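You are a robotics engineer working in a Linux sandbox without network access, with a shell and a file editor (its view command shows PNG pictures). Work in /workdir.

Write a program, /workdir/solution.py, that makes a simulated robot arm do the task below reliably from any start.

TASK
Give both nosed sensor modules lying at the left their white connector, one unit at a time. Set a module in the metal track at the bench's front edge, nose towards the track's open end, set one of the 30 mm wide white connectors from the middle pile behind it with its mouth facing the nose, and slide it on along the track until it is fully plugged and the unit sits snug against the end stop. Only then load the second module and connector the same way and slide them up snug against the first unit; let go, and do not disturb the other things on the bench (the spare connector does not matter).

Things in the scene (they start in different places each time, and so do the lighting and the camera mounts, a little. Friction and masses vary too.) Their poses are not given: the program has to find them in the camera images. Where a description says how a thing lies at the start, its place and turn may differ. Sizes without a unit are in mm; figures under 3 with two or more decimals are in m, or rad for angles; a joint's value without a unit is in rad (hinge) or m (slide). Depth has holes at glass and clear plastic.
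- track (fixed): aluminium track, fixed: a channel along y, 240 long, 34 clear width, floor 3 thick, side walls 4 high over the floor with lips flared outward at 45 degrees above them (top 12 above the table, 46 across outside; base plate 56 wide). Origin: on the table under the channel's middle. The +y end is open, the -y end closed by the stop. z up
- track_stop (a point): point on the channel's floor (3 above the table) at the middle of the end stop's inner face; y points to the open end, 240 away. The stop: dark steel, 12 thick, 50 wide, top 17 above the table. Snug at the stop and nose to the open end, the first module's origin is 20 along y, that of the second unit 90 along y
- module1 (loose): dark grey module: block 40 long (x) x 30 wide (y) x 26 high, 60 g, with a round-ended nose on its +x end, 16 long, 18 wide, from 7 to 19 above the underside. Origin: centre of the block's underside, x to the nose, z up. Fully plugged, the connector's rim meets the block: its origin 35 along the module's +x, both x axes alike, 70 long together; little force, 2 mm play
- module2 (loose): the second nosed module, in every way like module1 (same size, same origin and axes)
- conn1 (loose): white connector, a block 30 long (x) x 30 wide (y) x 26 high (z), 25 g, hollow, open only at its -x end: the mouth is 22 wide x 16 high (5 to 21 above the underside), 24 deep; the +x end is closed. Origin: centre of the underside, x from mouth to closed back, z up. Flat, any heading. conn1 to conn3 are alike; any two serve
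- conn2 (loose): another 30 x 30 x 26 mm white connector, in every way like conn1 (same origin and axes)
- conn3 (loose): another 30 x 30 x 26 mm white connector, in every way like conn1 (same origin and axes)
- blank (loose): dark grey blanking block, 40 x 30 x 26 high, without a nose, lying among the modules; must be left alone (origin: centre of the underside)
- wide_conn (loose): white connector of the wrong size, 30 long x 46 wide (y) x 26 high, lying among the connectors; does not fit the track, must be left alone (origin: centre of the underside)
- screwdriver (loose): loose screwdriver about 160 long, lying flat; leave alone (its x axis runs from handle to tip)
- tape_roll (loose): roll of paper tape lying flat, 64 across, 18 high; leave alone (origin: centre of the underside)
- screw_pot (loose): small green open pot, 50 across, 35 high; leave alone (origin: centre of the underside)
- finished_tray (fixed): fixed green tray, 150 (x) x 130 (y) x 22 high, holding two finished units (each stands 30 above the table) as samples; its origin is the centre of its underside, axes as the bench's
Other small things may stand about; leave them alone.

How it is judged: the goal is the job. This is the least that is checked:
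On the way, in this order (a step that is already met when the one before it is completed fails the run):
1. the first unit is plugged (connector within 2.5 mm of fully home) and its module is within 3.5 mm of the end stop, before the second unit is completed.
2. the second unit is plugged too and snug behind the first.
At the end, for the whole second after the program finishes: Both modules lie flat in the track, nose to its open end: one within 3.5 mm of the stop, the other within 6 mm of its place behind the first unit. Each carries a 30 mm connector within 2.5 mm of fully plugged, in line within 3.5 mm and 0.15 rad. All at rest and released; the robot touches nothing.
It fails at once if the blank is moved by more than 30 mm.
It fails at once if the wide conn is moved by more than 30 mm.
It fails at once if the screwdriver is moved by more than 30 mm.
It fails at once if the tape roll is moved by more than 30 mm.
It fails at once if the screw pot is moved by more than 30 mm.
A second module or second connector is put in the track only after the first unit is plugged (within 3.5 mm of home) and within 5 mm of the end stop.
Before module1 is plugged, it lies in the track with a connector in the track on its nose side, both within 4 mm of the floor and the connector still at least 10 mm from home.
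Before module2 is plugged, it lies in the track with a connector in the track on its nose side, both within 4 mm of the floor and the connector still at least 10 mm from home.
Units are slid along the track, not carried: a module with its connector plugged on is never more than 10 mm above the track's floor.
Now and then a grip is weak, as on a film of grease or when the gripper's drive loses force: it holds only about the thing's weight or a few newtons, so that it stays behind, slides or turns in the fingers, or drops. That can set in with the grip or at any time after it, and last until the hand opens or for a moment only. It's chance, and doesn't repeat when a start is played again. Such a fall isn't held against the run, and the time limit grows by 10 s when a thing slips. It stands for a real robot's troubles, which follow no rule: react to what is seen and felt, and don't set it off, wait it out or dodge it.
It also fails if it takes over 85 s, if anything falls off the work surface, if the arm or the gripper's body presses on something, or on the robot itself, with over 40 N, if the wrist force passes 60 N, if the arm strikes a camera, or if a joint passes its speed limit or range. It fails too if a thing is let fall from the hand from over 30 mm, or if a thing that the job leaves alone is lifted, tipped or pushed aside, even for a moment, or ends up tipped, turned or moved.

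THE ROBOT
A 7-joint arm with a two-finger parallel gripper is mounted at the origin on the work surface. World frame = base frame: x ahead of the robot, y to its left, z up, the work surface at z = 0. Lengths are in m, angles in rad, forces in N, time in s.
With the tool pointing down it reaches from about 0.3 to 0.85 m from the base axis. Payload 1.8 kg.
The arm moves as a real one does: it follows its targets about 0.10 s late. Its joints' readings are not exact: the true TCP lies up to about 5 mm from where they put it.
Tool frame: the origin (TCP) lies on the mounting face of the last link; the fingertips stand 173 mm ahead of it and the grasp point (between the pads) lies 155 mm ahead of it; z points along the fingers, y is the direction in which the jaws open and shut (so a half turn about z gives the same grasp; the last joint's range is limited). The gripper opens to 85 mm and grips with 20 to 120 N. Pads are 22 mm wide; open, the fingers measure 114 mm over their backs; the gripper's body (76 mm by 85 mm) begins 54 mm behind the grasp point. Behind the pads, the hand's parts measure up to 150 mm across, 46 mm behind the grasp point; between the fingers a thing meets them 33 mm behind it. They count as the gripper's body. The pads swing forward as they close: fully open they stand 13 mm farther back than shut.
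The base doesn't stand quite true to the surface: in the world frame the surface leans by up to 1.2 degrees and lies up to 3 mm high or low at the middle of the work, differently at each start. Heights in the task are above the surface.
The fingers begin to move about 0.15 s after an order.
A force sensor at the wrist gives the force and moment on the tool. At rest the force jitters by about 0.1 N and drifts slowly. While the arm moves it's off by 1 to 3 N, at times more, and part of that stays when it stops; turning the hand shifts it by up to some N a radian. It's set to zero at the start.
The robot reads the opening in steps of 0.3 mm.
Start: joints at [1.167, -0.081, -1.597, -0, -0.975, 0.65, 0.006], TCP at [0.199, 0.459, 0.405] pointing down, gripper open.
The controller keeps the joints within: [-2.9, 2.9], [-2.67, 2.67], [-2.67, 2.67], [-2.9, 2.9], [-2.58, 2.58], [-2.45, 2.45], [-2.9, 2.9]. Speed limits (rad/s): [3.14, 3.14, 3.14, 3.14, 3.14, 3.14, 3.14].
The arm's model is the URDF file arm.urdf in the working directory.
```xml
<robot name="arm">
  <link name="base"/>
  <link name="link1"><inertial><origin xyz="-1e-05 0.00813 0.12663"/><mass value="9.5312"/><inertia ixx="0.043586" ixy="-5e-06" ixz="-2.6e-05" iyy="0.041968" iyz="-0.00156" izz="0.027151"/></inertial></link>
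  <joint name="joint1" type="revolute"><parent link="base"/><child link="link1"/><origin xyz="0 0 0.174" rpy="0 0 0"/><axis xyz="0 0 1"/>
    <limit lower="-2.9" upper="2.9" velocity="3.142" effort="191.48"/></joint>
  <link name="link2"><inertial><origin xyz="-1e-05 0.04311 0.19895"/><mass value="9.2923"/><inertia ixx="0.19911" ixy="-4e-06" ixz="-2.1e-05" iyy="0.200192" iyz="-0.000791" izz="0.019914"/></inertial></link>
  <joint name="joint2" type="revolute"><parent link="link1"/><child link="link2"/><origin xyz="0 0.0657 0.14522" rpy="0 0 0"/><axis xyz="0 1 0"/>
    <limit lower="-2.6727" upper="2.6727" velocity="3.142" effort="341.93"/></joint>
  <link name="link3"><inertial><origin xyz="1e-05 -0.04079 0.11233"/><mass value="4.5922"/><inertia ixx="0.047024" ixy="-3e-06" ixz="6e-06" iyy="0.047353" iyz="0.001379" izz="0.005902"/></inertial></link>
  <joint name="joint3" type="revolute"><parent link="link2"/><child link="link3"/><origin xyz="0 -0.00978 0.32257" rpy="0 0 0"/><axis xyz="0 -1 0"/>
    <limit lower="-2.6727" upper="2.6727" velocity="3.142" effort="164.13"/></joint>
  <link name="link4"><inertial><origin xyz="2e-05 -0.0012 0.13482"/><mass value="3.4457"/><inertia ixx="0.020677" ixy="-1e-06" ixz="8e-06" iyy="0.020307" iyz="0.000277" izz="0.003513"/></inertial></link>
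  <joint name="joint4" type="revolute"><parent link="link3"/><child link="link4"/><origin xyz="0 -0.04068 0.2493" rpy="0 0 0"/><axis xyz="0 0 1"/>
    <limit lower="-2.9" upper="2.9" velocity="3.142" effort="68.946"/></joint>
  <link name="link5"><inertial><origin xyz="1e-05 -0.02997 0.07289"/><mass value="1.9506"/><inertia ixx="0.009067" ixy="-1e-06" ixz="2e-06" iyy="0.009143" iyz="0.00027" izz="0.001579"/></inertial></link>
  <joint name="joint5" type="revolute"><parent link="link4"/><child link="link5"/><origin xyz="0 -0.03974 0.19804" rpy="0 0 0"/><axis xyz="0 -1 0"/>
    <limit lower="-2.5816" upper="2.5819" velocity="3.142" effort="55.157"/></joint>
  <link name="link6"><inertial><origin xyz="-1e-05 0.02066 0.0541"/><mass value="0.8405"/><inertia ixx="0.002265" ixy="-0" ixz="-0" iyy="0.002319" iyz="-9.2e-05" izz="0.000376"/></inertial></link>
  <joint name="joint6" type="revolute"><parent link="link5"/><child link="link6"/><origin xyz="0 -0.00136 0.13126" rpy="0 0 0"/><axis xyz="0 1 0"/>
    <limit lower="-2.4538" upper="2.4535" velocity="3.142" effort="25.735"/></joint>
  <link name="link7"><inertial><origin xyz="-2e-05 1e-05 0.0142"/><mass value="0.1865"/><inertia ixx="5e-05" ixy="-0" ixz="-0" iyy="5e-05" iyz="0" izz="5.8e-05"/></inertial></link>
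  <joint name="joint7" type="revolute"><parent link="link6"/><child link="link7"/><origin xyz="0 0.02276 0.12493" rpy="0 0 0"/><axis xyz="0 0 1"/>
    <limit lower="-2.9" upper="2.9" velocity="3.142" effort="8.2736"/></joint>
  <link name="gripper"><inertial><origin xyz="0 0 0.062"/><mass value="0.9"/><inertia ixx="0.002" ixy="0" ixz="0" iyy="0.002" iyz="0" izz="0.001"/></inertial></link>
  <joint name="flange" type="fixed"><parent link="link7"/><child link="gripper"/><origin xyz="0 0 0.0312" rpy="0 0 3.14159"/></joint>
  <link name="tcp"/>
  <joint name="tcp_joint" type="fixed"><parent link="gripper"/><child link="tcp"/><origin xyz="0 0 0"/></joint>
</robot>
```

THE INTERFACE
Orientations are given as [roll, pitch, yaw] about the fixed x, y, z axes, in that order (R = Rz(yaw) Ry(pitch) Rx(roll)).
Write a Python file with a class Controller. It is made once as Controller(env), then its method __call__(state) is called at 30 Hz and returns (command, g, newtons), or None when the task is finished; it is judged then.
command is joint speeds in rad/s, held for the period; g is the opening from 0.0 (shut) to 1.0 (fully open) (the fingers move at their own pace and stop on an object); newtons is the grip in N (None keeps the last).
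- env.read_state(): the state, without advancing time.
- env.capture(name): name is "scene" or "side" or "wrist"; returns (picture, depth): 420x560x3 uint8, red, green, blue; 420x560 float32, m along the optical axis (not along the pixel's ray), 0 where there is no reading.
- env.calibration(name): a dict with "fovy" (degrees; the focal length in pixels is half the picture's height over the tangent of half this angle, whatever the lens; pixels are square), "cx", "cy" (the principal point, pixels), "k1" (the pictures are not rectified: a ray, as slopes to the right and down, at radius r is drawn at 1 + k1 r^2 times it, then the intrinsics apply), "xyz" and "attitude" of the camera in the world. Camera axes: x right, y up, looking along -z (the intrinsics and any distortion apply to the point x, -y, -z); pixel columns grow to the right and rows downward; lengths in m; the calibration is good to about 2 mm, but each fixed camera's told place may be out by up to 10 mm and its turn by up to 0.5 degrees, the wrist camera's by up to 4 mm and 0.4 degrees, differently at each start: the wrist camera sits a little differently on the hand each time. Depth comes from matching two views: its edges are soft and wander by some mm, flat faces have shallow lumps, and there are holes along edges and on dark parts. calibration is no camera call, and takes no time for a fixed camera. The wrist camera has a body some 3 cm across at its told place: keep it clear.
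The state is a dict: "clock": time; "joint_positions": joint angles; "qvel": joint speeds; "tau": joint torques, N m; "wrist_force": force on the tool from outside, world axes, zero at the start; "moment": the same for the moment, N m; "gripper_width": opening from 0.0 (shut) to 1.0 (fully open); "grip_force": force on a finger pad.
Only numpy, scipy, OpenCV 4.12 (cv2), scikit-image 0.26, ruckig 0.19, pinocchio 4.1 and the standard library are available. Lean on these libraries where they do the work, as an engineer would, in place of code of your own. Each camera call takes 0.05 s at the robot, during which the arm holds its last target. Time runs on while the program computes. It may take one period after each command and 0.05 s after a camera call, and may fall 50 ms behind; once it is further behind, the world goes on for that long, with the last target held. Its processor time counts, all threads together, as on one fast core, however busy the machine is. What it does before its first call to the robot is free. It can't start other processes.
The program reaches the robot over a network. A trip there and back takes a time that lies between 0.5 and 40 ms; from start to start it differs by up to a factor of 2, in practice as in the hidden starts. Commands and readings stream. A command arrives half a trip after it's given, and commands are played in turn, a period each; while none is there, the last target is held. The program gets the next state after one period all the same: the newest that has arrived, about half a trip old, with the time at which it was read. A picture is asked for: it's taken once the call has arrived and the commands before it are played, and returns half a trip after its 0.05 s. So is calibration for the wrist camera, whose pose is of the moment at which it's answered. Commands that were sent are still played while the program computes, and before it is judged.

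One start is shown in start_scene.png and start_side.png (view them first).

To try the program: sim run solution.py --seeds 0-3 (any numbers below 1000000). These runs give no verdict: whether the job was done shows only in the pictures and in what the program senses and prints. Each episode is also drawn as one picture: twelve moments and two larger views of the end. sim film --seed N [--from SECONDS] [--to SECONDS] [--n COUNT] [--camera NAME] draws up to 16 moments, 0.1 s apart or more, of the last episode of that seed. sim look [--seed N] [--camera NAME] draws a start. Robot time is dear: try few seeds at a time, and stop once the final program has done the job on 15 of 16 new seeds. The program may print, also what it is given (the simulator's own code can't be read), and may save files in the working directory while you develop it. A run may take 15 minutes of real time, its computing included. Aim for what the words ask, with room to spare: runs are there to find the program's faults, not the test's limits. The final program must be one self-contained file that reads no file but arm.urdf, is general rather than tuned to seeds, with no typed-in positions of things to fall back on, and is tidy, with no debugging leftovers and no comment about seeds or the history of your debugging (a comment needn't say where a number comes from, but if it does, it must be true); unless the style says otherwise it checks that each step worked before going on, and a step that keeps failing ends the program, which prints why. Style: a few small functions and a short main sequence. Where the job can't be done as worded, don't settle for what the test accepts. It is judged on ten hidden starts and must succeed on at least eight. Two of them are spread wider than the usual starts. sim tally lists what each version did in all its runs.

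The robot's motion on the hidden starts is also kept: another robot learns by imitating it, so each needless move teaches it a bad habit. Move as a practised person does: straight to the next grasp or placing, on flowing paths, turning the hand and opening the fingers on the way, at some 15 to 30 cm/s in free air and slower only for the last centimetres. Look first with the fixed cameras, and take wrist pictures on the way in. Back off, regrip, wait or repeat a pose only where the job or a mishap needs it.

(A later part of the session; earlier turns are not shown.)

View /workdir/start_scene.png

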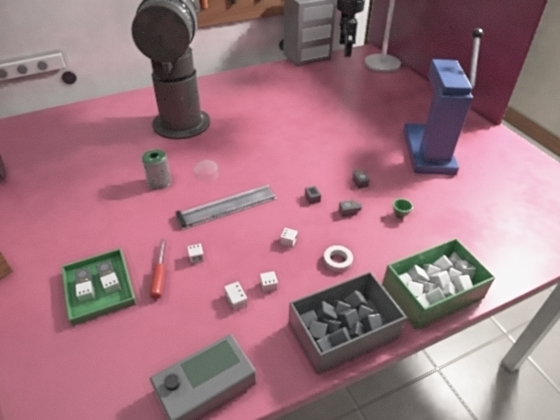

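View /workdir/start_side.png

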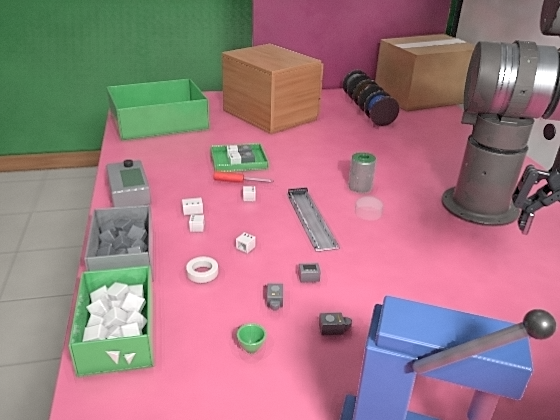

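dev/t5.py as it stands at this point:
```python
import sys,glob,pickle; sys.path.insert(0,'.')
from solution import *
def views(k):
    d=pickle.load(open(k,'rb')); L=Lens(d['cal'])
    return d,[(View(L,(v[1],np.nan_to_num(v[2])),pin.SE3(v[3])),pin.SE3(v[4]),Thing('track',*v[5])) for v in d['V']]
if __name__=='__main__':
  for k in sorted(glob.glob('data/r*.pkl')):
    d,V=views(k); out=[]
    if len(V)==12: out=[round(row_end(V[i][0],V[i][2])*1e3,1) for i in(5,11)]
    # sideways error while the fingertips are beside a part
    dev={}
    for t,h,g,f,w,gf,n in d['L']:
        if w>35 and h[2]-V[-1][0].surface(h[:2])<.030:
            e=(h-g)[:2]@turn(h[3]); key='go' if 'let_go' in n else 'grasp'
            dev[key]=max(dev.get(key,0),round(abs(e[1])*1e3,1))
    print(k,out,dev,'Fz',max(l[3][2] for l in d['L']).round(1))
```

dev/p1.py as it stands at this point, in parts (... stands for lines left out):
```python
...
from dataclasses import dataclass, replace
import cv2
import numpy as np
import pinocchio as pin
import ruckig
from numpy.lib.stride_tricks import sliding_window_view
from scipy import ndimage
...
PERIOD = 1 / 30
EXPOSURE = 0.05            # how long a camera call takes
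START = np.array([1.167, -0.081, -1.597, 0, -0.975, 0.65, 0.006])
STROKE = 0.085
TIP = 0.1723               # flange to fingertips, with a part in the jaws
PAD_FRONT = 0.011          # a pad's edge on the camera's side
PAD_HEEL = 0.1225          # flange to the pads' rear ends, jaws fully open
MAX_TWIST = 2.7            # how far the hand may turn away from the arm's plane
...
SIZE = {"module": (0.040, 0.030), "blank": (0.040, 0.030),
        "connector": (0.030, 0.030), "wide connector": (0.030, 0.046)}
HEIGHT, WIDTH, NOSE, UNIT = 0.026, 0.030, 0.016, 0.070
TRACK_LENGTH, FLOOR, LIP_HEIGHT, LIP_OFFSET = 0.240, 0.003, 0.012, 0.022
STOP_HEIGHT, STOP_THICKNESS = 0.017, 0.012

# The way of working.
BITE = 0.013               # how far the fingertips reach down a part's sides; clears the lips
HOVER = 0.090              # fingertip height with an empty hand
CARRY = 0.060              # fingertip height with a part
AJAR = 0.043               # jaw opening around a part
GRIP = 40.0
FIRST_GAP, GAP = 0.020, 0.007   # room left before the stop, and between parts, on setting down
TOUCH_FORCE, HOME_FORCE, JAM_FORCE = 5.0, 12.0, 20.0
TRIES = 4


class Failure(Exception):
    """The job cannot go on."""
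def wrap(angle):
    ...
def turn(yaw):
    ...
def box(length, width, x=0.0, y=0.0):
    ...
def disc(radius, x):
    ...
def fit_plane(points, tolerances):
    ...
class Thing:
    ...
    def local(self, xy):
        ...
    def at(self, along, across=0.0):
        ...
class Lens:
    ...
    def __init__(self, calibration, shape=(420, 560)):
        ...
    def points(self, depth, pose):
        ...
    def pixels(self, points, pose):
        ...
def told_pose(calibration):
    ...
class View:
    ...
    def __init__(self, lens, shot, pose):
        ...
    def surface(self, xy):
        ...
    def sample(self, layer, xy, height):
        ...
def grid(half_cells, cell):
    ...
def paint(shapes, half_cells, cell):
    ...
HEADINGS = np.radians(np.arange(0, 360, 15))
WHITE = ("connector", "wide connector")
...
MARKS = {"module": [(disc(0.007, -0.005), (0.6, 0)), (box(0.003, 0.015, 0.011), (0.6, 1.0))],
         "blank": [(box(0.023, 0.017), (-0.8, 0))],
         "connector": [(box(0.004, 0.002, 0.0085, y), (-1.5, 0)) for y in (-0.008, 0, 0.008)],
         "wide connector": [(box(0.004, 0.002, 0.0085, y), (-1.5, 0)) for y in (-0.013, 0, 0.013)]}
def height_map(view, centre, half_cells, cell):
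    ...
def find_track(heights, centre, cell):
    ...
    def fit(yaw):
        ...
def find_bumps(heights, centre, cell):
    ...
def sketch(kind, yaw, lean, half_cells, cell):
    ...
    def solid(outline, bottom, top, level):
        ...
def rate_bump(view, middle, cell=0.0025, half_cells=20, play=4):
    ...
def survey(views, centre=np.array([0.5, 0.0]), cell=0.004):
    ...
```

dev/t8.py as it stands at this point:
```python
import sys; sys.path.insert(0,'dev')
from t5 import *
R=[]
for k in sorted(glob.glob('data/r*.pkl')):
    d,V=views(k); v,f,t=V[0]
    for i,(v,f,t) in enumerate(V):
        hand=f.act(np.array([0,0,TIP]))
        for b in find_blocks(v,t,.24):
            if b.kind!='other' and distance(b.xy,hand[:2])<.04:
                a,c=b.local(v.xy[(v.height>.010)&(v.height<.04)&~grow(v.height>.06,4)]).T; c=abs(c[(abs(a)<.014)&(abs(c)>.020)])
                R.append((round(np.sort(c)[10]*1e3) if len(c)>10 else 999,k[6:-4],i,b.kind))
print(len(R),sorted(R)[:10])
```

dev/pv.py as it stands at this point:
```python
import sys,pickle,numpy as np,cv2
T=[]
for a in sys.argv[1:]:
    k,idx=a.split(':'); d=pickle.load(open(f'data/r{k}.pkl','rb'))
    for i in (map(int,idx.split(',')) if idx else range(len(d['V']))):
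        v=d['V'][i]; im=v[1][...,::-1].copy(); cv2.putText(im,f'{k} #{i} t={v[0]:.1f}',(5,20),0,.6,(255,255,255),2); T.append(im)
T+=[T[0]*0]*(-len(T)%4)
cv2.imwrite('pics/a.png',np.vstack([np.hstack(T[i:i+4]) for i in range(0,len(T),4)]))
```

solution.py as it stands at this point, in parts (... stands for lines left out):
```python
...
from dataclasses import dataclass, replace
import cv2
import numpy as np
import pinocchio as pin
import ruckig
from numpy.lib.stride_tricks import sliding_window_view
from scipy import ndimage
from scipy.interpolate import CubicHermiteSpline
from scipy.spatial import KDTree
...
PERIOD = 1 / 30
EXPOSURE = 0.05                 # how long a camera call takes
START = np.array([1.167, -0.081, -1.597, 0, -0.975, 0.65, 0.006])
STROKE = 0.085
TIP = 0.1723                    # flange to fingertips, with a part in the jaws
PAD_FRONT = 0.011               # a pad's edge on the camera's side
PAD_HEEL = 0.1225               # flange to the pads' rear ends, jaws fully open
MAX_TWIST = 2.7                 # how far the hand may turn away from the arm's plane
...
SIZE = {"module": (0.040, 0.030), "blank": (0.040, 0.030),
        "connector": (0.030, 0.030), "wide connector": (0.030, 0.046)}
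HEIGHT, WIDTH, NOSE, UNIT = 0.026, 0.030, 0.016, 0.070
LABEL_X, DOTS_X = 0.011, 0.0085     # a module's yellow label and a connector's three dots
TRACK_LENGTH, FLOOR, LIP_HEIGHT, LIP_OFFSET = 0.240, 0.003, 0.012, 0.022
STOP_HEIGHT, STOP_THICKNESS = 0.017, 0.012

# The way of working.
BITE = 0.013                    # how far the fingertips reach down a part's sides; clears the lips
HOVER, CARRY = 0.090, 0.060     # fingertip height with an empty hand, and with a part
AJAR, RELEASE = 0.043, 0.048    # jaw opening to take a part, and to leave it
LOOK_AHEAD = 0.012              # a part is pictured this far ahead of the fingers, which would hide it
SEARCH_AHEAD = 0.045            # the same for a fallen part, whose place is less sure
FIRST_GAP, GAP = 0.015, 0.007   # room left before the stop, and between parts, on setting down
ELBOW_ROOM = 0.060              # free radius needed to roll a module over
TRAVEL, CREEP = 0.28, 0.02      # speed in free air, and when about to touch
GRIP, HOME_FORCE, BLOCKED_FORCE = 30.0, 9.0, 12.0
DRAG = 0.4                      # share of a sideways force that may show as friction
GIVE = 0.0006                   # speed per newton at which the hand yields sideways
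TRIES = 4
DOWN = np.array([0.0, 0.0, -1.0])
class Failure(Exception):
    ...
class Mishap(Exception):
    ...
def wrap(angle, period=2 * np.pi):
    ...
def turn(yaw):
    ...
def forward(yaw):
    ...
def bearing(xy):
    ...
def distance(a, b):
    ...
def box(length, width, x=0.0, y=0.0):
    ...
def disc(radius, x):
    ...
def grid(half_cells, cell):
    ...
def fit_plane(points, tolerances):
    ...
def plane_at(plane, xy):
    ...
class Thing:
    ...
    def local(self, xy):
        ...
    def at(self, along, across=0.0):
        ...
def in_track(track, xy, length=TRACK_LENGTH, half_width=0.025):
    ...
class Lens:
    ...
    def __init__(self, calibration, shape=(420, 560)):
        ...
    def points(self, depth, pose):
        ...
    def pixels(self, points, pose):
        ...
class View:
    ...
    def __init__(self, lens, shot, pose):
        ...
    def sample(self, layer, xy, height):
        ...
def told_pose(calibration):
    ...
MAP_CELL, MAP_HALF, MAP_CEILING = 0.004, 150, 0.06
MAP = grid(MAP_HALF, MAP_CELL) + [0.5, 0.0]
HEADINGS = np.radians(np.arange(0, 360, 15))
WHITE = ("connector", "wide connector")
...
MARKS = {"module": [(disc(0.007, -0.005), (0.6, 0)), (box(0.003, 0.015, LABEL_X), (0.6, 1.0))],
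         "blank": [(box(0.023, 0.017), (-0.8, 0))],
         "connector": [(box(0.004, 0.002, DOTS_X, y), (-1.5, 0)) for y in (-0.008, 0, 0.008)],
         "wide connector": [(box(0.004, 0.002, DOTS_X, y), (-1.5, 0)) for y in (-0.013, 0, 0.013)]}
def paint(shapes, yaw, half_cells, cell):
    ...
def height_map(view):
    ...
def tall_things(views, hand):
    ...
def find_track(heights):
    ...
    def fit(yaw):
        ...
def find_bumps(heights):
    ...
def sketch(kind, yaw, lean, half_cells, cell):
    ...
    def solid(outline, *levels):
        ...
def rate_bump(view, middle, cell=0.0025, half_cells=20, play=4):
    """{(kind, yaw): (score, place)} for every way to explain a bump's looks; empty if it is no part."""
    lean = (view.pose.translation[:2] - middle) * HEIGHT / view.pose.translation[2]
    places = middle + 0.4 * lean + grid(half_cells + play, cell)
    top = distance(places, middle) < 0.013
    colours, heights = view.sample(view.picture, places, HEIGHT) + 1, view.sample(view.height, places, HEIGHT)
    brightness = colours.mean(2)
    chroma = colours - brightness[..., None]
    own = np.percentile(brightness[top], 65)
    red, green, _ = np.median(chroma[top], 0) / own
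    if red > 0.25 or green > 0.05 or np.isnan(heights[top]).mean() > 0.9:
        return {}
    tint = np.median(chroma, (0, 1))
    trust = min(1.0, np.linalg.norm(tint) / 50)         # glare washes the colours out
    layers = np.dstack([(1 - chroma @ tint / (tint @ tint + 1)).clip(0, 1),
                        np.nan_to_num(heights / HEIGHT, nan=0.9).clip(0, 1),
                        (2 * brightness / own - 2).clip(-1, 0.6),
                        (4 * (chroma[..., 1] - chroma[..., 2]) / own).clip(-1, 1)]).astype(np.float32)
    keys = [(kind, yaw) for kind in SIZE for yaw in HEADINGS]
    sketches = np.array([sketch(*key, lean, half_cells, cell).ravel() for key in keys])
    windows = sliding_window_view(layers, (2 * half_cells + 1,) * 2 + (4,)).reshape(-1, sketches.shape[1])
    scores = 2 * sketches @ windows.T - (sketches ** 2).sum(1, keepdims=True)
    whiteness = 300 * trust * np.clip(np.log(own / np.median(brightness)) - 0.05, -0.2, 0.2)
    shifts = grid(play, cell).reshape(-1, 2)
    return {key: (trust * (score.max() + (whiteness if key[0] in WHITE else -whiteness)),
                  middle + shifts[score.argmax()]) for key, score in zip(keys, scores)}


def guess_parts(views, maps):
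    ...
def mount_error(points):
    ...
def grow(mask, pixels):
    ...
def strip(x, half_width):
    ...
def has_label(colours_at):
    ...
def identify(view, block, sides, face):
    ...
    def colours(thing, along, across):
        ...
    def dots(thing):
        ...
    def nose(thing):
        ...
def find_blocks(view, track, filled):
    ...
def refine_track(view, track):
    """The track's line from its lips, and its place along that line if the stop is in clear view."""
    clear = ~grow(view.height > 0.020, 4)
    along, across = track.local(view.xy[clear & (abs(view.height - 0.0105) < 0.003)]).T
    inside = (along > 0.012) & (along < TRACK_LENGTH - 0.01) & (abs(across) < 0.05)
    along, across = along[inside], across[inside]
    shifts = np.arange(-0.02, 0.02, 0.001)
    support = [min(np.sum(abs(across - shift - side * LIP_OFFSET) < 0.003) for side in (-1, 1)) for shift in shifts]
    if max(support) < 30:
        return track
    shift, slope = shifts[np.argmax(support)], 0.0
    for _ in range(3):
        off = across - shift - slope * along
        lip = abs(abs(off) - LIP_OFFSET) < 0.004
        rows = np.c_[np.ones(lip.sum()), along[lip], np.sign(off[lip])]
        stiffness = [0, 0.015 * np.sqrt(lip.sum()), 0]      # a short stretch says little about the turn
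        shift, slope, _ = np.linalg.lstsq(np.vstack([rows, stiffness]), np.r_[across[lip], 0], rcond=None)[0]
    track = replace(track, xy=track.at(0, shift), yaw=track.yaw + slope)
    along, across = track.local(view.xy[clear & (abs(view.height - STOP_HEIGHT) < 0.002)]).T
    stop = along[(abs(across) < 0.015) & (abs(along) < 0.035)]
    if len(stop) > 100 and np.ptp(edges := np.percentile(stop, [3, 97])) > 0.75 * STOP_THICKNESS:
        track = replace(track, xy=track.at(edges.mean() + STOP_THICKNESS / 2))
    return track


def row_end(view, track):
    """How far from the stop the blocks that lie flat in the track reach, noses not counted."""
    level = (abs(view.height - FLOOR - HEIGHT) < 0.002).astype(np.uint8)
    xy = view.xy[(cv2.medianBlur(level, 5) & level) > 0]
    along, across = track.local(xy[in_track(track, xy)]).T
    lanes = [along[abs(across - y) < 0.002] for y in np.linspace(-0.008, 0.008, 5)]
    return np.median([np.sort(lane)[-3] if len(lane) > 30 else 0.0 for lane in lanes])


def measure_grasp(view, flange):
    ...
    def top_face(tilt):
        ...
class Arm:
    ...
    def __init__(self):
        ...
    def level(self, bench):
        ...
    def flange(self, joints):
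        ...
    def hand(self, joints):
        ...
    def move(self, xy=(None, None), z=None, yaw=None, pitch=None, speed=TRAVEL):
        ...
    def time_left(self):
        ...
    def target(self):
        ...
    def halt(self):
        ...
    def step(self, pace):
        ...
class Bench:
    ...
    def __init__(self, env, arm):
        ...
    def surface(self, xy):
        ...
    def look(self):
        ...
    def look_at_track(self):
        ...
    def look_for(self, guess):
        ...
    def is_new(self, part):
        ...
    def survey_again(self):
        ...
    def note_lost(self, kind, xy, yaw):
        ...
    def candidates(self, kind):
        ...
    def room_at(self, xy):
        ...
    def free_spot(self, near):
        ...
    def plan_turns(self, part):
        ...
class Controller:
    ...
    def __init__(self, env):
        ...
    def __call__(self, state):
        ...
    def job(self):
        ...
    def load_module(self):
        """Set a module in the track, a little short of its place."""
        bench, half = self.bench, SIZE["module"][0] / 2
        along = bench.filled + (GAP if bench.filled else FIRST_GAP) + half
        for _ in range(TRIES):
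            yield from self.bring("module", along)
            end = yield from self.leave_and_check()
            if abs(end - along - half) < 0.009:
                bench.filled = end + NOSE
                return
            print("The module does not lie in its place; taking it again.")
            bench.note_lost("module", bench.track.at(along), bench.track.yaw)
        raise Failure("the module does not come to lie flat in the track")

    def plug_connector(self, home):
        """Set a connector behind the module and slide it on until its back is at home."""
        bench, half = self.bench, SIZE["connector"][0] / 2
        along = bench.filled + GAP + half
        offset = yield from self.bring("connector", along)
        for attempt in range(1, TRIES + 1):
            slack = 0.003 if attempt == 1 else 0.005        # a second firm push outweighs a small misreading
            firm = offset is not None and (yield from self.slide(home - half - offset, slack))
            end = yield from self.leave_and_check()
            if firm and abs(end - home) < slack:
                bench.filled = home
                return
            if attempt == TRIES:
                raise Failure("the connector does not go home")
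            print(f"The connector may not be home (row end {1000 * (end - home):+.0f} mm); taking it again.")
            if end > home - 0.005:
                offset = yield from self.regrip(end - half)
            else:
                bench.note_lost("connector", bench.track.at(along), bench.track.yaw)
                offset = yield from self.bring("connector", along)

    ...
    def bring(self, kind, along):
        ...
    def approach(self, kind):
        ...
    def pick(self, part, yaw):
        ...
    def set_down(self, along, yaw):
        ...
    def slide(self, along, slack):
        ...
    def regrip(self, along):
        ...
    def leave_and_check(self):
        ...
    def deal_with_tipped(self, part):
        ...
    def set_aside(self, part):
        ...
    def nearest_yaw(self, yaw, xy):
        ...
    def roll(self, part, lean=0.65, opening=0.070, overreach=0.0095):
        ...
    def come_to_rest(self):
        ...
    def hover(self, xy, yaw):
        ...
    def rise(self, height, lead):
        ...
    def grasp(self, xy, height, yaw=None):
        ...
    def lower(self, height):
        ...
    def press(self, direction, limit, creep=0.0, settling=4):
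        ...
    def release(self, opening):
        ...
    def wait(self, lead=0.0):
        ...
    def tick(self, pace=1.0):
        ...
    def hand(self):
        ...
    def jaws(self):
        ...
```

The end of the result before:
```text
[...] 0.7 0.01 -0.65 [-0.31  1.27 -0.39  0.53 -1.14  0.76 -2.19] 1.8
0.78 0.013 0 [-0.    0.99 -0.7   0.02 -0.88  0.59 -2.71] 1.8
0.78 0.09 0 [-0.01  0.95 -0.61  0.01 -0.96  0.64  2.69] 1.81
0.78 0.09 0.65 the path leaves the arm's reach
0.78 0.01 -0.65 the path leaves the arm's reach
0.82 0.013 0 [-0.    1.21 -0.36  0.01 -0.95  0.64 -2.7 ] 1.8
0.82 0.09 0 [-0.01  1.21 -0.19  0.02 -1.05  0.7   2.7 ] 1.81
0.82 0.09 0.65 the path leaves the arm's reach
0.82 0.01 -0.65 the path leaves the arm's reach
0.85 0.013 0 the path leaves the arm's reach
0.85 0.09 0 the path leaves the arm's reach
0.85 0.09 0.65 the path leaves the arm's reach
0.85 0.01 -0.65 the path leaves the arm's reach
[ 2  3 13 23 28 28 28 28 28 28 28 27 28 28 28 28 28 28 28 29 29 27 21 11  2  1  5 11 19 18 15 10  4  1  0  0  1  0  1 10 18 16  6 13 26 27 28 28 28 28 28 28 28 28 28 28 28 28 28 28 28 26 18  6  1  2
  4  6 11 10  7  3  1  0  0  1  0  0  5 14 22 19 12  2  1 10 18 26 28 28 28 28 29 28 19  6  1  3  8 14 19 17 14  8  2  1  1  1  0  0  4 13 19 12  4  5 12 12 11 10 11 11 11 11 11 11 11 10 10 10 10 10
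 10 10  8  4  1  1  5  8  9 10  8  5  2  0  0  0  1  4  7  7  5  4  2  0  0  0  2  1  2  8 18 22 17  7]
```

```bash
cd /workdir; sim run solution.py --seeds 100-107 | tee dev/f1.txt | grep -v 'printed'
```

```text
seed 100: ran (32.97 s, 0.6 s of it while the program computed)
  peaks (forces smoothed over 0.04 s; joint_speed as a share of its limit): {'wrist_N': 16.55, 'joint_speed': 0.64}
    Unit 1 is plugged and snug.
    Unit 2 is plugged and snug.
seed 101: ran (35.48 s, 0.53 s of it while the program computed)
  peaks (forces smoothed over 0.04 s; joint_speed as a share of its limit): {'wrist_N': 12.03, 'joint_speed': 0.6}
    Unit 1 is plugged and snug.
    Unit 2 is plugged and snug.
seed 102: ran (34.68 s, 0.33 s of it while the program computed)
  peaks (forces smoothed over 0.04 s; joint_speed as a share of its limit): {'wrist_N': 14.85, 'joint_speed': 0.56}
    Unit 1 is plugged and snug.
    The connector may not be home (row end +1 mm); taking it again.
    Unit 2 is plugged and snug.
seed 103: ran (31.47 s, 0.33 s of it while the program computed)
  peaks (forces smoothed over 0.04 s; joint_speed as a share of its limit): {'wrist_N': 17.78, 'joint_speed': 0.63}
    Unit 1 is plugged and snug.
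    Unit 2 is plugged and snug.
seed 104: ran (35.92 s, 0.36 s of it while the program computed)
  peaks (forces smoothed over 0.04 s; joint_speed as a share of its limit): {'wrist_N': 15.7, 'joint_speed': 0.68}
    Unit 1 is plugged and snug.
    The module slipped from the hand.
    Unit 2 is plugged and snug.
seed 105: ran (32.93 s, 0.65 s of it while the program computed)
  peaks (forces smoothed over 0.04 s; joint_speed as a share of its limit): {'wrist_N': 16.7, 'joint_speed': 0.68}
    The connector slipped from the hand.
    Unit 1 is plugged and snug.
    Unit 2 is plugged and snug.
seed 106: ran (35.26 s, 0.43 s of it while the program computed)
  peaks (forces smoothed over 0.04 s; joint_speed as a share of its limit): {'wrist_N': 16.77, 'joint_speed': 0.68}
    Unit 1 is plugged and snug.
    The module slipped from the hand.
    Unit 2 is plugged and snug.
seed 107: ran (23.85 s, 0.23 s of it while the program computed)
  peaks (forces smoothed over 0.04 s; joint_speed as a share of its limit): {'wrist_N': 23.71, 'joint_speed': 0.3}
    The connector may not be home (row end +9 mm); taking it again.
    The connector may not be home (row end +9 mm); taking it again.
    The connector may not be home (row end +9 mm); taking it again.
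    Stopped: the connector does not go home.
seed 100 drawn, picture: /workdir/pics/film_60_100.png
seed 101 drawn, picture: /workdir/pics/film_60_101.png
seed 102 drawn, picture: /workdir/pics/film_60_102.png
seed 103 drawn, picture: /workdir/pics/film_60_103.png
seed 104 drawn, picture: /workdir/pics/film_60_104.png
seed 105 drawn, picture: /workdir/pics/film_60_105.png
seed 106 drawn, picture: /workdir/pics/film_60_106.png
seed 107 drawn, picture: /workdir/pics/film_60_107.png
8 run
```

View /workdir/pics/film_60_107.png

```bash
cd /workdir; sim film --seed 107 --from 2 --to 15.5 --n 16 --camera wrist; sim tally
```

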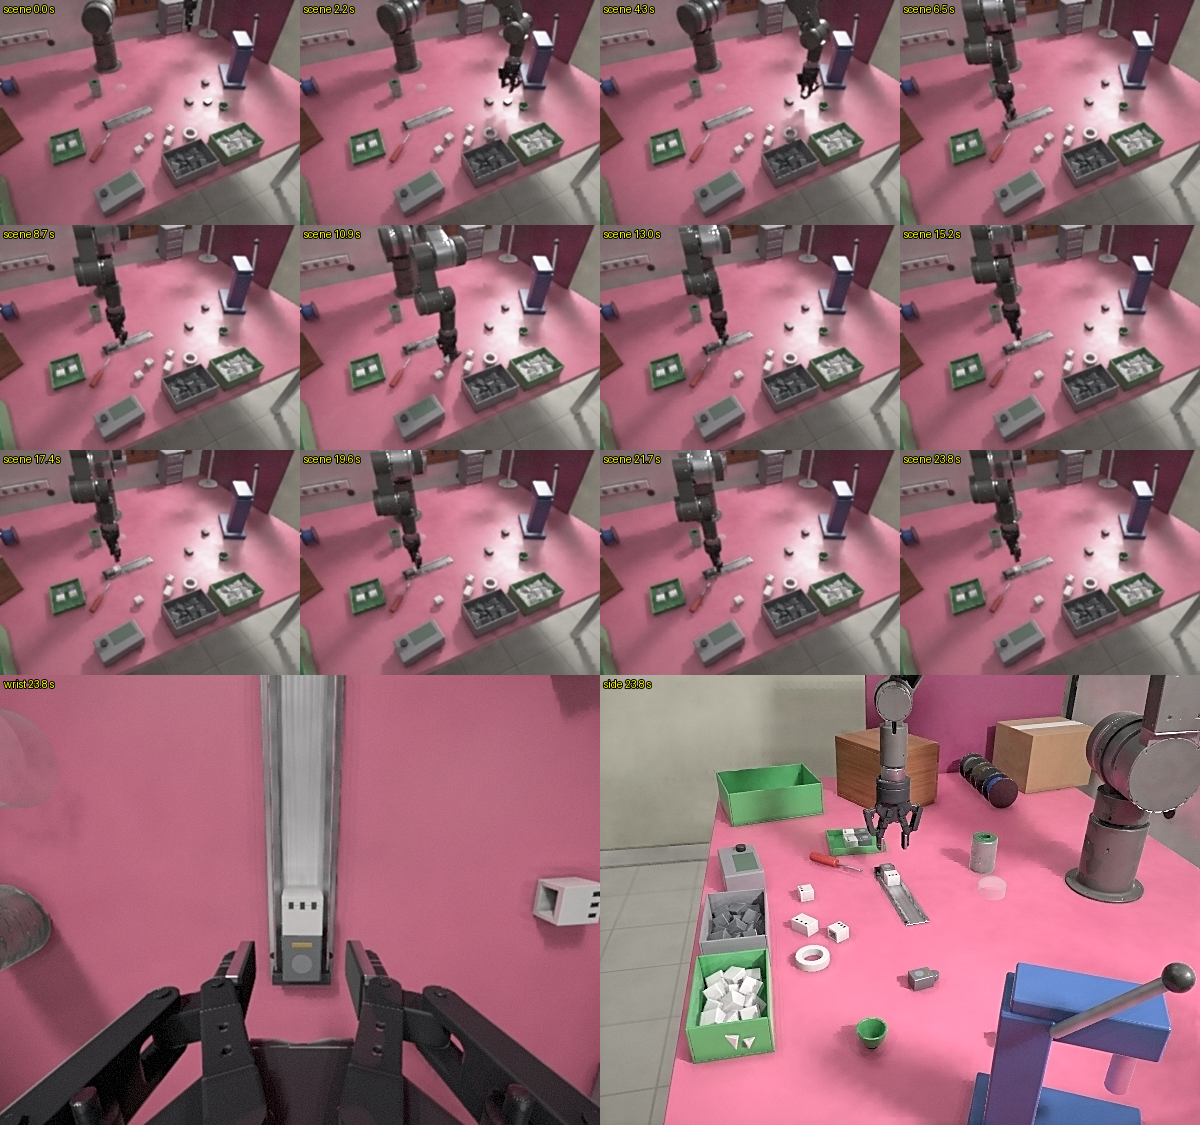

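```text
picture: /workdir/pics/part_1_107.png
version 1, dev/grab.py: 6 runs, on seeds 0-5; peak wrist force 1 N, highest fall 0 mm, largest shift of a thing to be left alone 0 mm
version 2, dev/survey.py: 2 runs, on seeds 0-1; peak wrist force 2 N, highest fall 0 mm, largest shift of a thing to be left alone 0 mm
version 3, dev/grab.py: 10 runs, on seeds 6-15; peak wrist force 1 N, highest fall 0 mm, largest shift of a thing to be left alone 0 mm
version 4, dev/dbg.py: 2 runs, on seeds 0-1; peak wrist force 18 N, highest fall 1 mm, largest shift of a thing to be left alone 0 mm
version 5, dev/dbg.py: 4 runs, on seeds 0-3; peak wrist force 24 N, highest fall 0 mm, largest shift of a thing to be left alone 0 mm
version 6, dev/dbg.py: 6 runs, on seeds 4-9; peak wrist force 17 N, highest fall 1 mm, largest shift of a thing to be left alone 0 mm
version 7, dev/dbg_drop.py: 6 runs, on seeds 10-15; peak wrist force 48 N, highest fall 27 mm, largest shift of a thing to be left alone 0 mm
version 8, dev/dbg_drop.py: 4 runs, on seeds 10-13; peak wrist force 63 N, highest fall 33 mm, largest shift of a thing to be left alone 0 mm
version 9, dev/dbg_drop.py: 6 runs, on seeds 16-21; peak wrist force 52 N, highest fall 94 mm, largest shift of a thing to be left alone 11 mm
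version 10, dev/dbg_drop.py: 6 runs, on seeds 16-21; peak wrist force 36 N, highest fall 32 mm, largest shift of a thing to be left alone 0 mm
version 11, solution.py as it stands: 8 runs, on seeds 100-107; peak wrist force 24 N, highest fall 3 mm, largest shift of a thing to be left alone 0 mm
```

```bash
cd /workdir; python - <<'E'
s=open('solution.py').read()
def sub(a,b):
    global s
    assert a in s,a
    s=s.replace(a,b)
def rep(a,b,new):
    global s
    i=s.index(a); j=s.index(b,i) if b else len(s); s=s[:i]+new+s[j:]
rep("    along, across = track.local(view.xy[clear & (abs(view.height - STOP","def row_end",'''    along, across = track.local(view.xy[clear & (abs(view.height - STOP_HEIGHT) < 0.002)]).T
    middles = []
    for y in np.arange(-0.022, 0.023, 0.002):       # a module may hide all but the stop's two ends
        lane = along[(abs(across - y) < 0.001) & (abs(along) < 0.035)]
        if len(lane) > 20 and 0.7 < np.ptp(lane) / STOP_THICKNESS < 1.25:
            middles.append((lane.min() + lane.max()) / 2)
    return replace(track, xy=track.at(np.median(middles) + STOP_THICKNESS / 2)) if len(middles) > 1 else track


''')
sub("and its place along that line if the stop is in clear view","and its place along that line if the stop is in view")
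sub("middle + shifts[score.argmax()])","middle + trust * shifts[score.argmax()])")
sub("FIRST_GAP, GAP = 0.015","FIRST_GAP, GAP = 0.020")
sub("if abs(end - along - half) < 0.009:","if abs(end - half - bench.track.local(self.hand()[:2])[0]) < 0.009:")
sub("            if end > home - 0.005:","            if end > (bench.filled if offset is None else home - 0.005):")
open('solution.py','w').write(s)
E
cat > dev/t10.py <<'E'
import sys; sys.path.insert(0,'dev')
from t5 import *
for k in sorted(glob.glob('data/r*.pkl')):
    d,V=views(k)
    if len(V)!=12: continue
    T=V[-1][2]; out=[]
    for i in (1,2,4,5,7,8,10,11):
        v,f,t=V[i]; r=refine_track(v,replace(T,xy=T.at(-.009))); e=T.local(r.xy)[0]*1e3
        out.append(('+' if (f.rotation[:2,0]@forward(T.yaw))>0 else '-')+('  --  ' if abs(e+9)<.05 else f'{e:5.1f} ')+(f'[{row_end(v,r)*1e3:.1f}]' if i in(5,11) and abs(e+9)>.05 else ''))
    print(k[6:-4].ljust(6),*out)
E
python dev/t10.py
```

```text
26445  +  --   +  --   +  --   -  --   -  --   -  --   -  --   -  --  
29623  +  --   + -0.3  +  --   + -0.9 [70.5] +  --   +  --   +  --   +  --  
47213  +  --   +  0.0  +  --   +  0.0 [69.3] +  --   + -0.8  -  --   -  0.4 [139.0]
77716  +  --   + -0.3  - -0.0  - -1.4 [70.5] - -0.0  - -0.0  -  --   -  0.2 [139.4]
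80828  +  --   + -0.2  +  --   + -0.1 [69.4] +  --   +  0.6  -  --   - -0.1 [139.0]
8160   +  --   +  0.2  +  --   +  0.3 [69.8] +  --   +  0.2  +  --   +  --  
8377   +  --   + -0.0  +  --   +  0.1 [69.9] +  --   +  0.3  +  --   +  --  
89411  +  --   +  0.0  - -0.1  - -1.2 [69.6] - -0.2  - -0.0  +  --   +  --  
93572  +  --   + -0.1  +  --   + -0.2 [69.5] +  --   + -0.7  -  --   - -1.0 [139.1]
98512  +  --   + -1.0  + -0.2  + -0.6 [69.6] +  --   + -0.9  -  --   - -0.9 [139.6]
```

```bash
cd /workdir; sim run solution.py --seeds 107 | grep -v 'printed\|drawn'; sim run solution.py --seeds 200-207 | tee dev/f2.txt | grep -v 'printed\|drawn'
```

```text
seed 107: ran (31.2 s, 0.39 s of it while the program computed)
  peaks (forces smoothed over 0.04 s; joint_speed as a share of its limit): {'wrist_N': 16.17, 'joint_speed': 0.53}
    Unit 1 is plugged and snug.
    Unit 2 is plugged and snug.
1 run
seed 200: ran (30.21 s, 0.51 s of it while the program computed)
  peaks (forces smoothed over 0.04 s; joint_speed as a share of its limit): {'wrist_N': 15.69, 'joint_speed': 0.56}
    Unit 1 is plugged and snug.
    Unit 2 is plugged and snug.
seed 201: ran (30.67 s, 0.53 s of it while the program computed)
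  peaks (forces smoothed over 0.04 s; joint_speed as a share of its limit): {'wrist_N': 17.3, 'joint_speed': 0.62}
    Unit 1 is plugged and snug.
    Unit 2 is plugged and snug.
seed 202: ran (31.39 s, 0.59 s of it while the program computed)
  peaks (forces smoothed over 0.04 s; joint_speed as a share of its limit): {'wrist_N': 16.04, 'joint_speed': 0.71}
    Unit 1 is plugged and snug.
    Unit 2 is plugged and snug.
seed 203: ran (32.14 s, 0.28 s of it while the program computed)
  peaks (forces smoothed over 0.04 s; joint_speed as a share of its limit): {'wrist_N': 13.92, 'joint_speed': 0.59}
    Unit 1 is plugged and snug.
    Unit 2 is plugged and snug.
seed 204: ran (30.72 s, 0.25 s of it while the program computed)
  peaks (forces smoothed over 0.04 s; joint_speed as a share of its limit): {'wrist_N': 13.12, 'joint_speed': 0.59}
    Unit 1 is plugged and snug.
    Unit 2 is plugged and snug.
seed 205: ran (29.23 s, 0.27 s of it while the program computed)
  peaks (forces smoothed over 0.04 s; joint_speed as a share of its limit): {'wrist_N': 12.81, 'joint_speed': 0.44}
    Unit 1 is plugged and snug.
    Unit 2 is plugged and snug.
seed 206: ran (32.62 s, 0.39 s of it while the program computed)
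  peaks (forces smoothed over 0.04 s; joint_speed as a share of its limit): {'wrist_N': 16.14, 'joint_speed': 0.64}
    Unit 1 is plugged and snug.
    Unit 2 is plugged and snug.
seed 207: ran (32.1 s, 0.87 s of it while the program computed)
  peaks (forces smoothed over 0.04 s; joint_speed as a share of its limit): {'wrist_N': 17.01, 'joint_speed': 0.64}
    Unit 1 is plugged and snug.
    Unit 2 is plugged and snug.
8 run
```

```bash
cd /workdir; sim run solution.py --seeds 208-215 | tee dev/f3.txt | grep -v 'printed\|drawn'; sim tally | tail -2; python - <<'E'
import cv2,glob,numpy as np
T=[]
for s in range(200,216):
    im=cv2.imread(sorted(glob.glob(f'pics/film_*_{s}.png'))[-1]); c=cv2.resize(im[675:1075,215:385],None,fx=1.6,fy=1.6,interpolation=cv2.INTER_CUBIC); cv2.putText(c,str(s),(4,24),0,.8,(255,255,255),2); T.append(c)
cv2.imwrite('pics/a.png',np.vstack([np.hstack(T[:8]),np.hstack(T[8:])]))
E
```

View /workdir/pics/a.png

```text
seed 208: ran (31.35 s, 0.61 s of it while the program computed)
  peaks (forces smoothed over 0.04 s; joint_speed as a share of its limit): {'wrist_N': 16.35, 'joint_speed': 0.57}
    Unit 1 is plugged and snug.
    Unit 2 is plugged and snug.
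seed 209: ran (30.56 s, 0.33 s of it while the program computed)
  peaks (forces smoothed over 0.04 s; joint_speed as a share of its limit): {'wrist_N': 18.62, 'joint_speed': 0.65}
    Unit 1 is plugged and snug.
    Unit 2 is plugged and snug.
seed 210: ran (31.29 s, 0.53 s of it while the program computed)
  peaks (forces smoothed over 0.04 s; joint_speed as a share of its limit): {'wrist_N': 15.41, 'joint_speed': 0.65}
    Unit 1 is plugged and snug.
    Unit 2 is plugged and snug.
seed 211: ran (33.89 s, 0.46 s of it while the program computed)
  peaks (forces smoothed over 0.04 s; joint_speed as a share of its limit): {'wrist_N': 16.26, 'joint_speed': 0.69}
    Unit 1 is plugged and snug.
    Unit 2 is plugged and snug.
seed 212: ran (30.16 s, 0.29 s of it while the program computed)
  peaks (forces smoothed over 0.04 s; joint_speed as a share of its limit): {'wrist_N': 14.91, 'joint_speed': 0.34}
    Unit 1 is plugged and snug.
    Unit 2 is plugged and snug.
seed 213: ran (35.5 s, 0.37 s of it while the program computed)
  peaks (forces smoothed over 0.04 s; joint_speed as a share of its limit): {'wrist_N': 17.51, 'joint_speed': 0.67}
    The module slipped from the hand.
    Unit 1 is plugged and snug.
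    Unit 2 is plugged and snug.
seed 214: ran (31.82 s, 0.22 s of it while the program computed)
  peaks (forces smoothed over 0.04 s; joint_speed as a share of its limit): {'wrist_N': 12.83, 'joint_speed': 0.59}
    Unit 1 is plugged and snug.
    Unit 2 is plugged and snug.
seed 215: ran (33.0 s, 0.47 s of it while the program computed)
  peaks (forces smoothed over 0.04 s; joint_speed as a share of its limit): {'wrist_N': 19.1, 'joint_speed': 0.55}
    Unit 1 is plugged and snug.
    The connector may not be home (row end +29 mm); taking it again.
    Unit 2 is plugged and snug.
8 run
version 11, solution.py: 8 runs, on seeds 100-107; peak wrist force 24 N, highest fall 3 mm, largest shift of a thing to be left alone 0 mm
version 12, solution.py as it stands: 17 runs, on seeds 107,200-215; peak wrist force 19 N, highest fall 0 mm, largest shift of a thing to be left alone 0 mm
```

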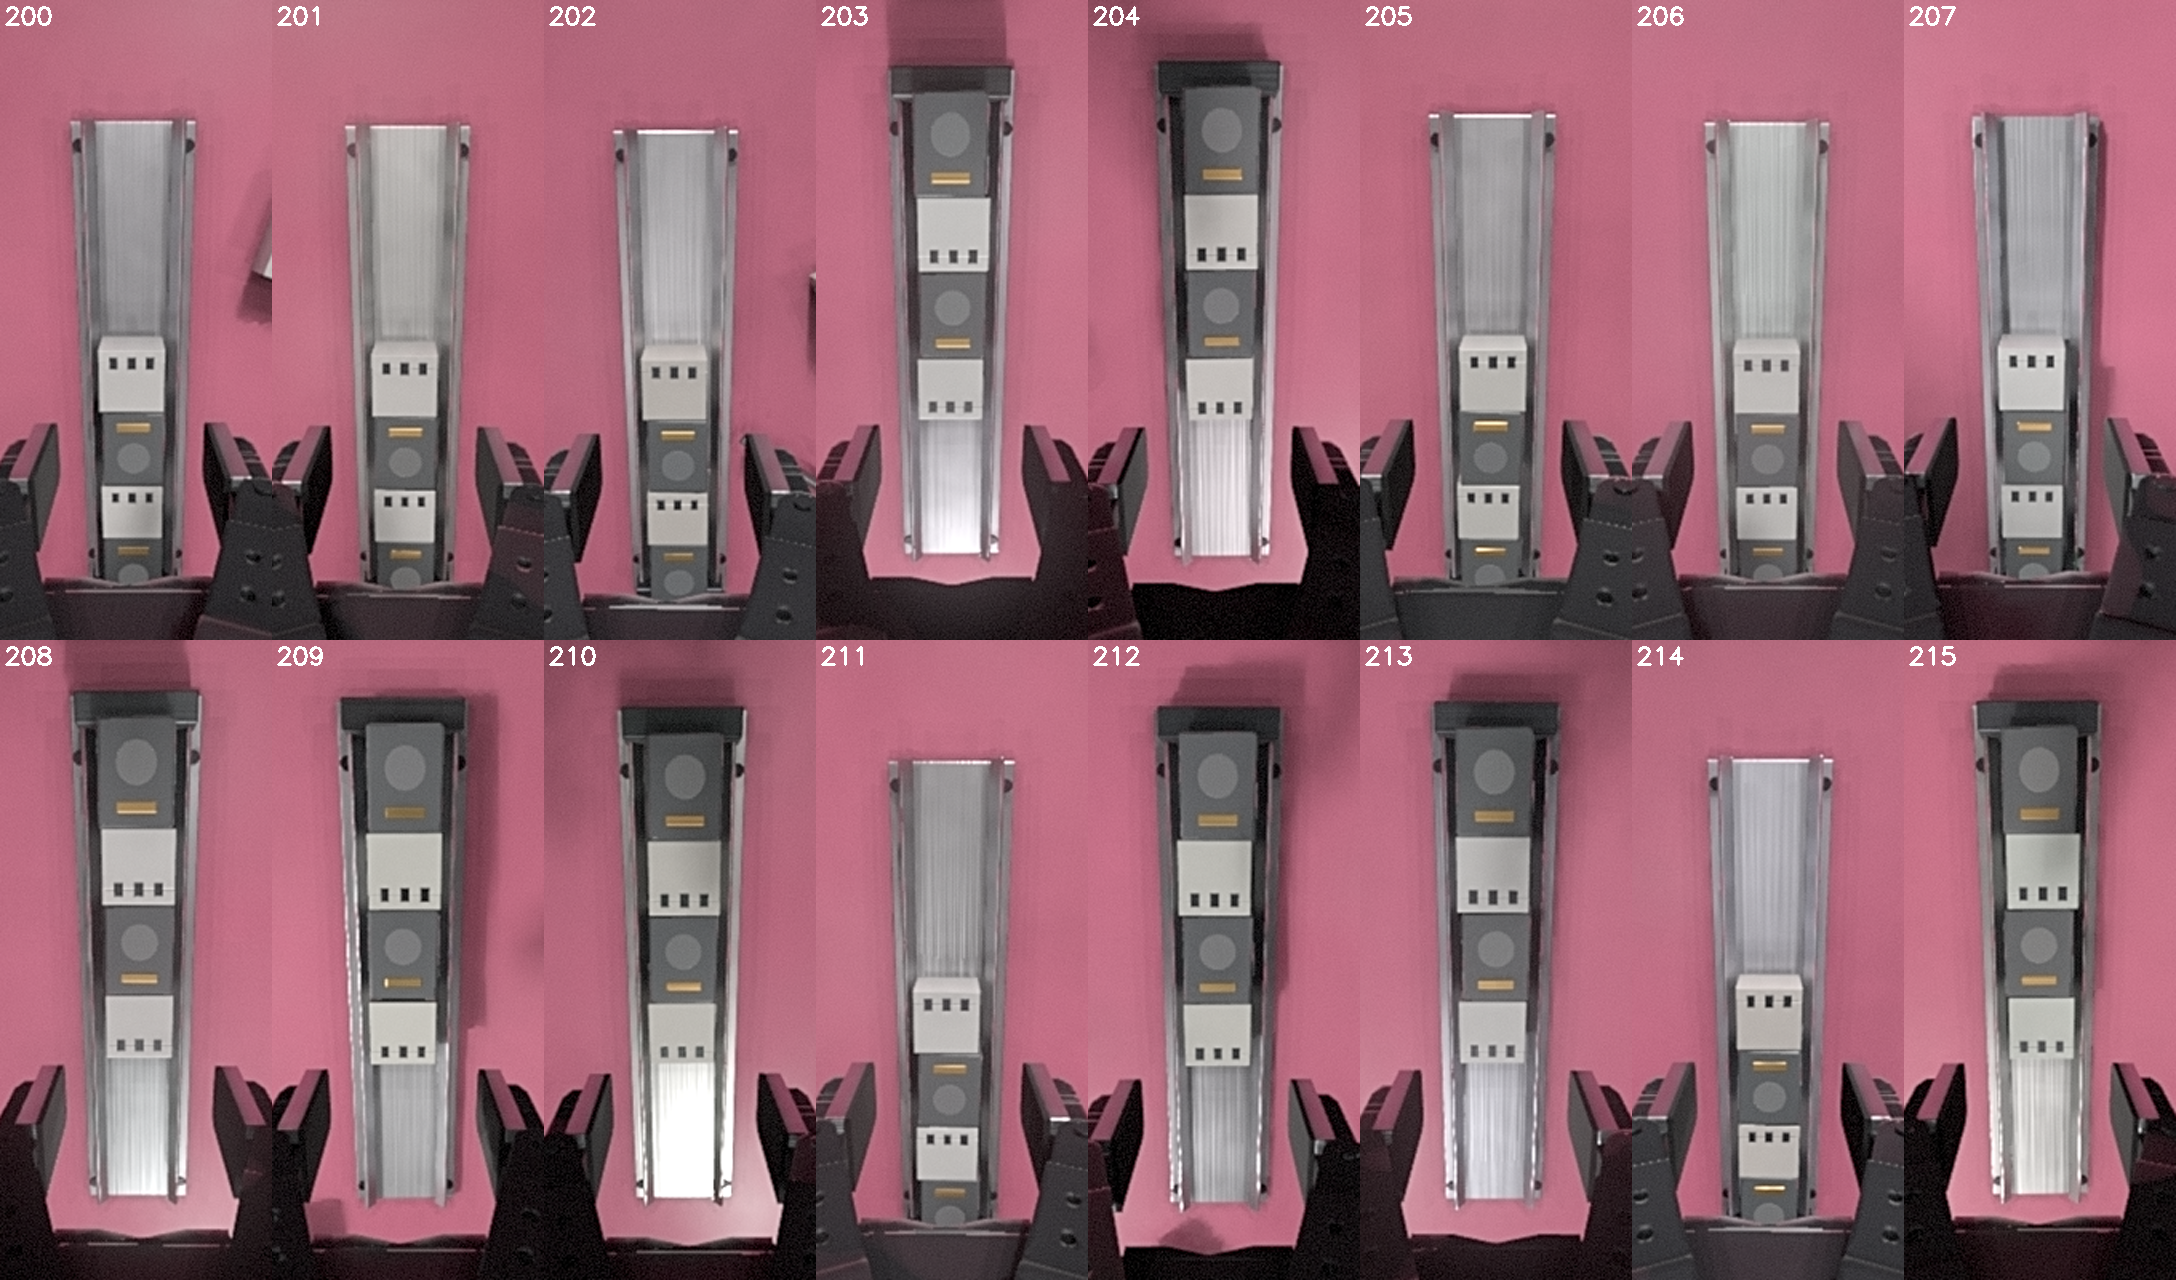

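```bash
cd /workdir; sim film --seed 215 --from 24 --to 31.5 --n 16 --camera wrist; awk 'length>120' solution.py; grep -n -i 'seed\|debug\|dbg\|pickle\|open(' solution.py; python - <<'E'
import ast,re
s=open('solution.py').read(); t=ast.parse(s)
names={n.name for n in ast.walk(t) if isinstance(n,(ast.FunctionDef,ast.ClassDef))}|set(re.findall(r'\b[A-Z][A-Z_]{2,}\b',s))
print('used once:',[n for n in names if len(re.findall(r'\b'+n+r'\b',s))<2])
E
ls -t pics | head -1
```

```text
picture: /workdir/pics/part_2_215.png
used once: ['__call__', 'INTER_AREA', 'INTER_LINEAR', 'MORPH_CLOSE', 'MORPH_OPEN']
part_2_215.png
```

View /workdir/pics/part_2_215.png

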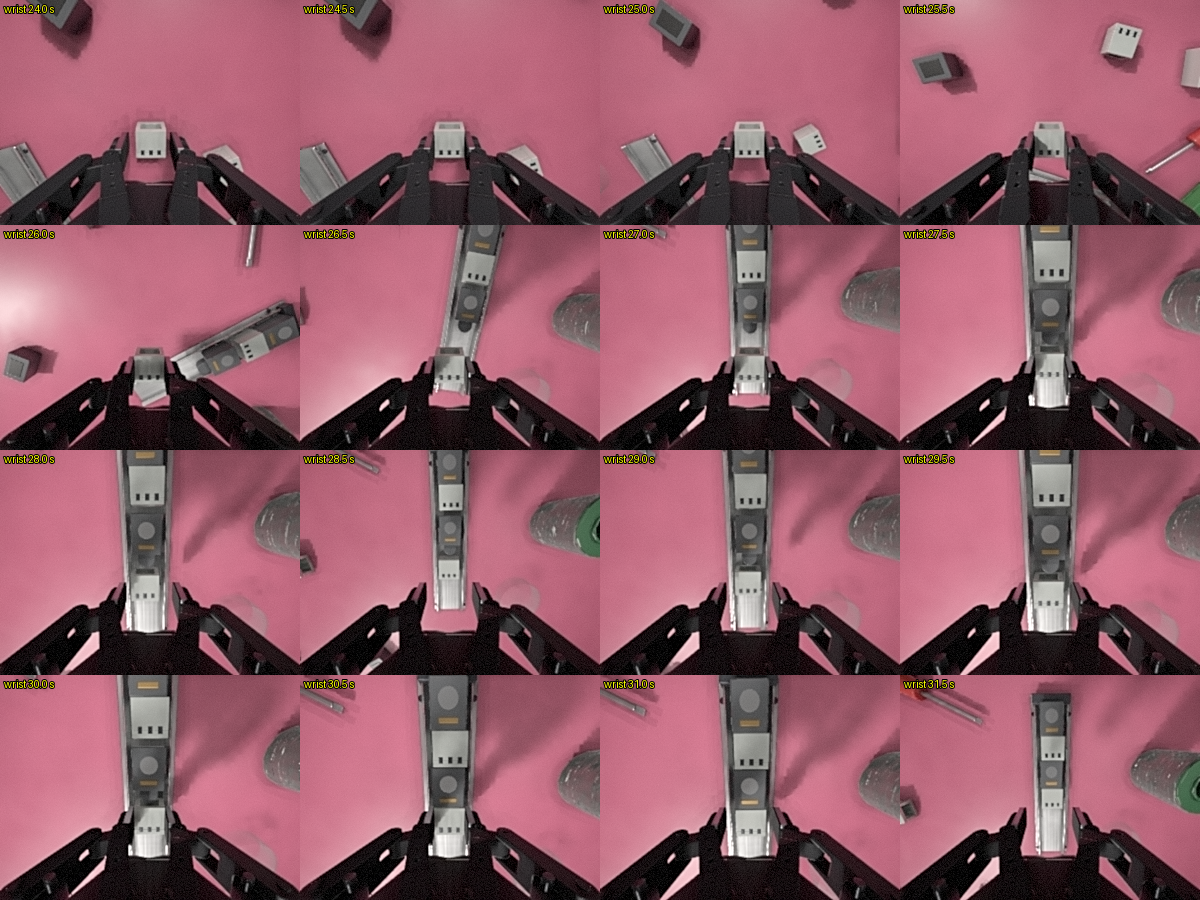

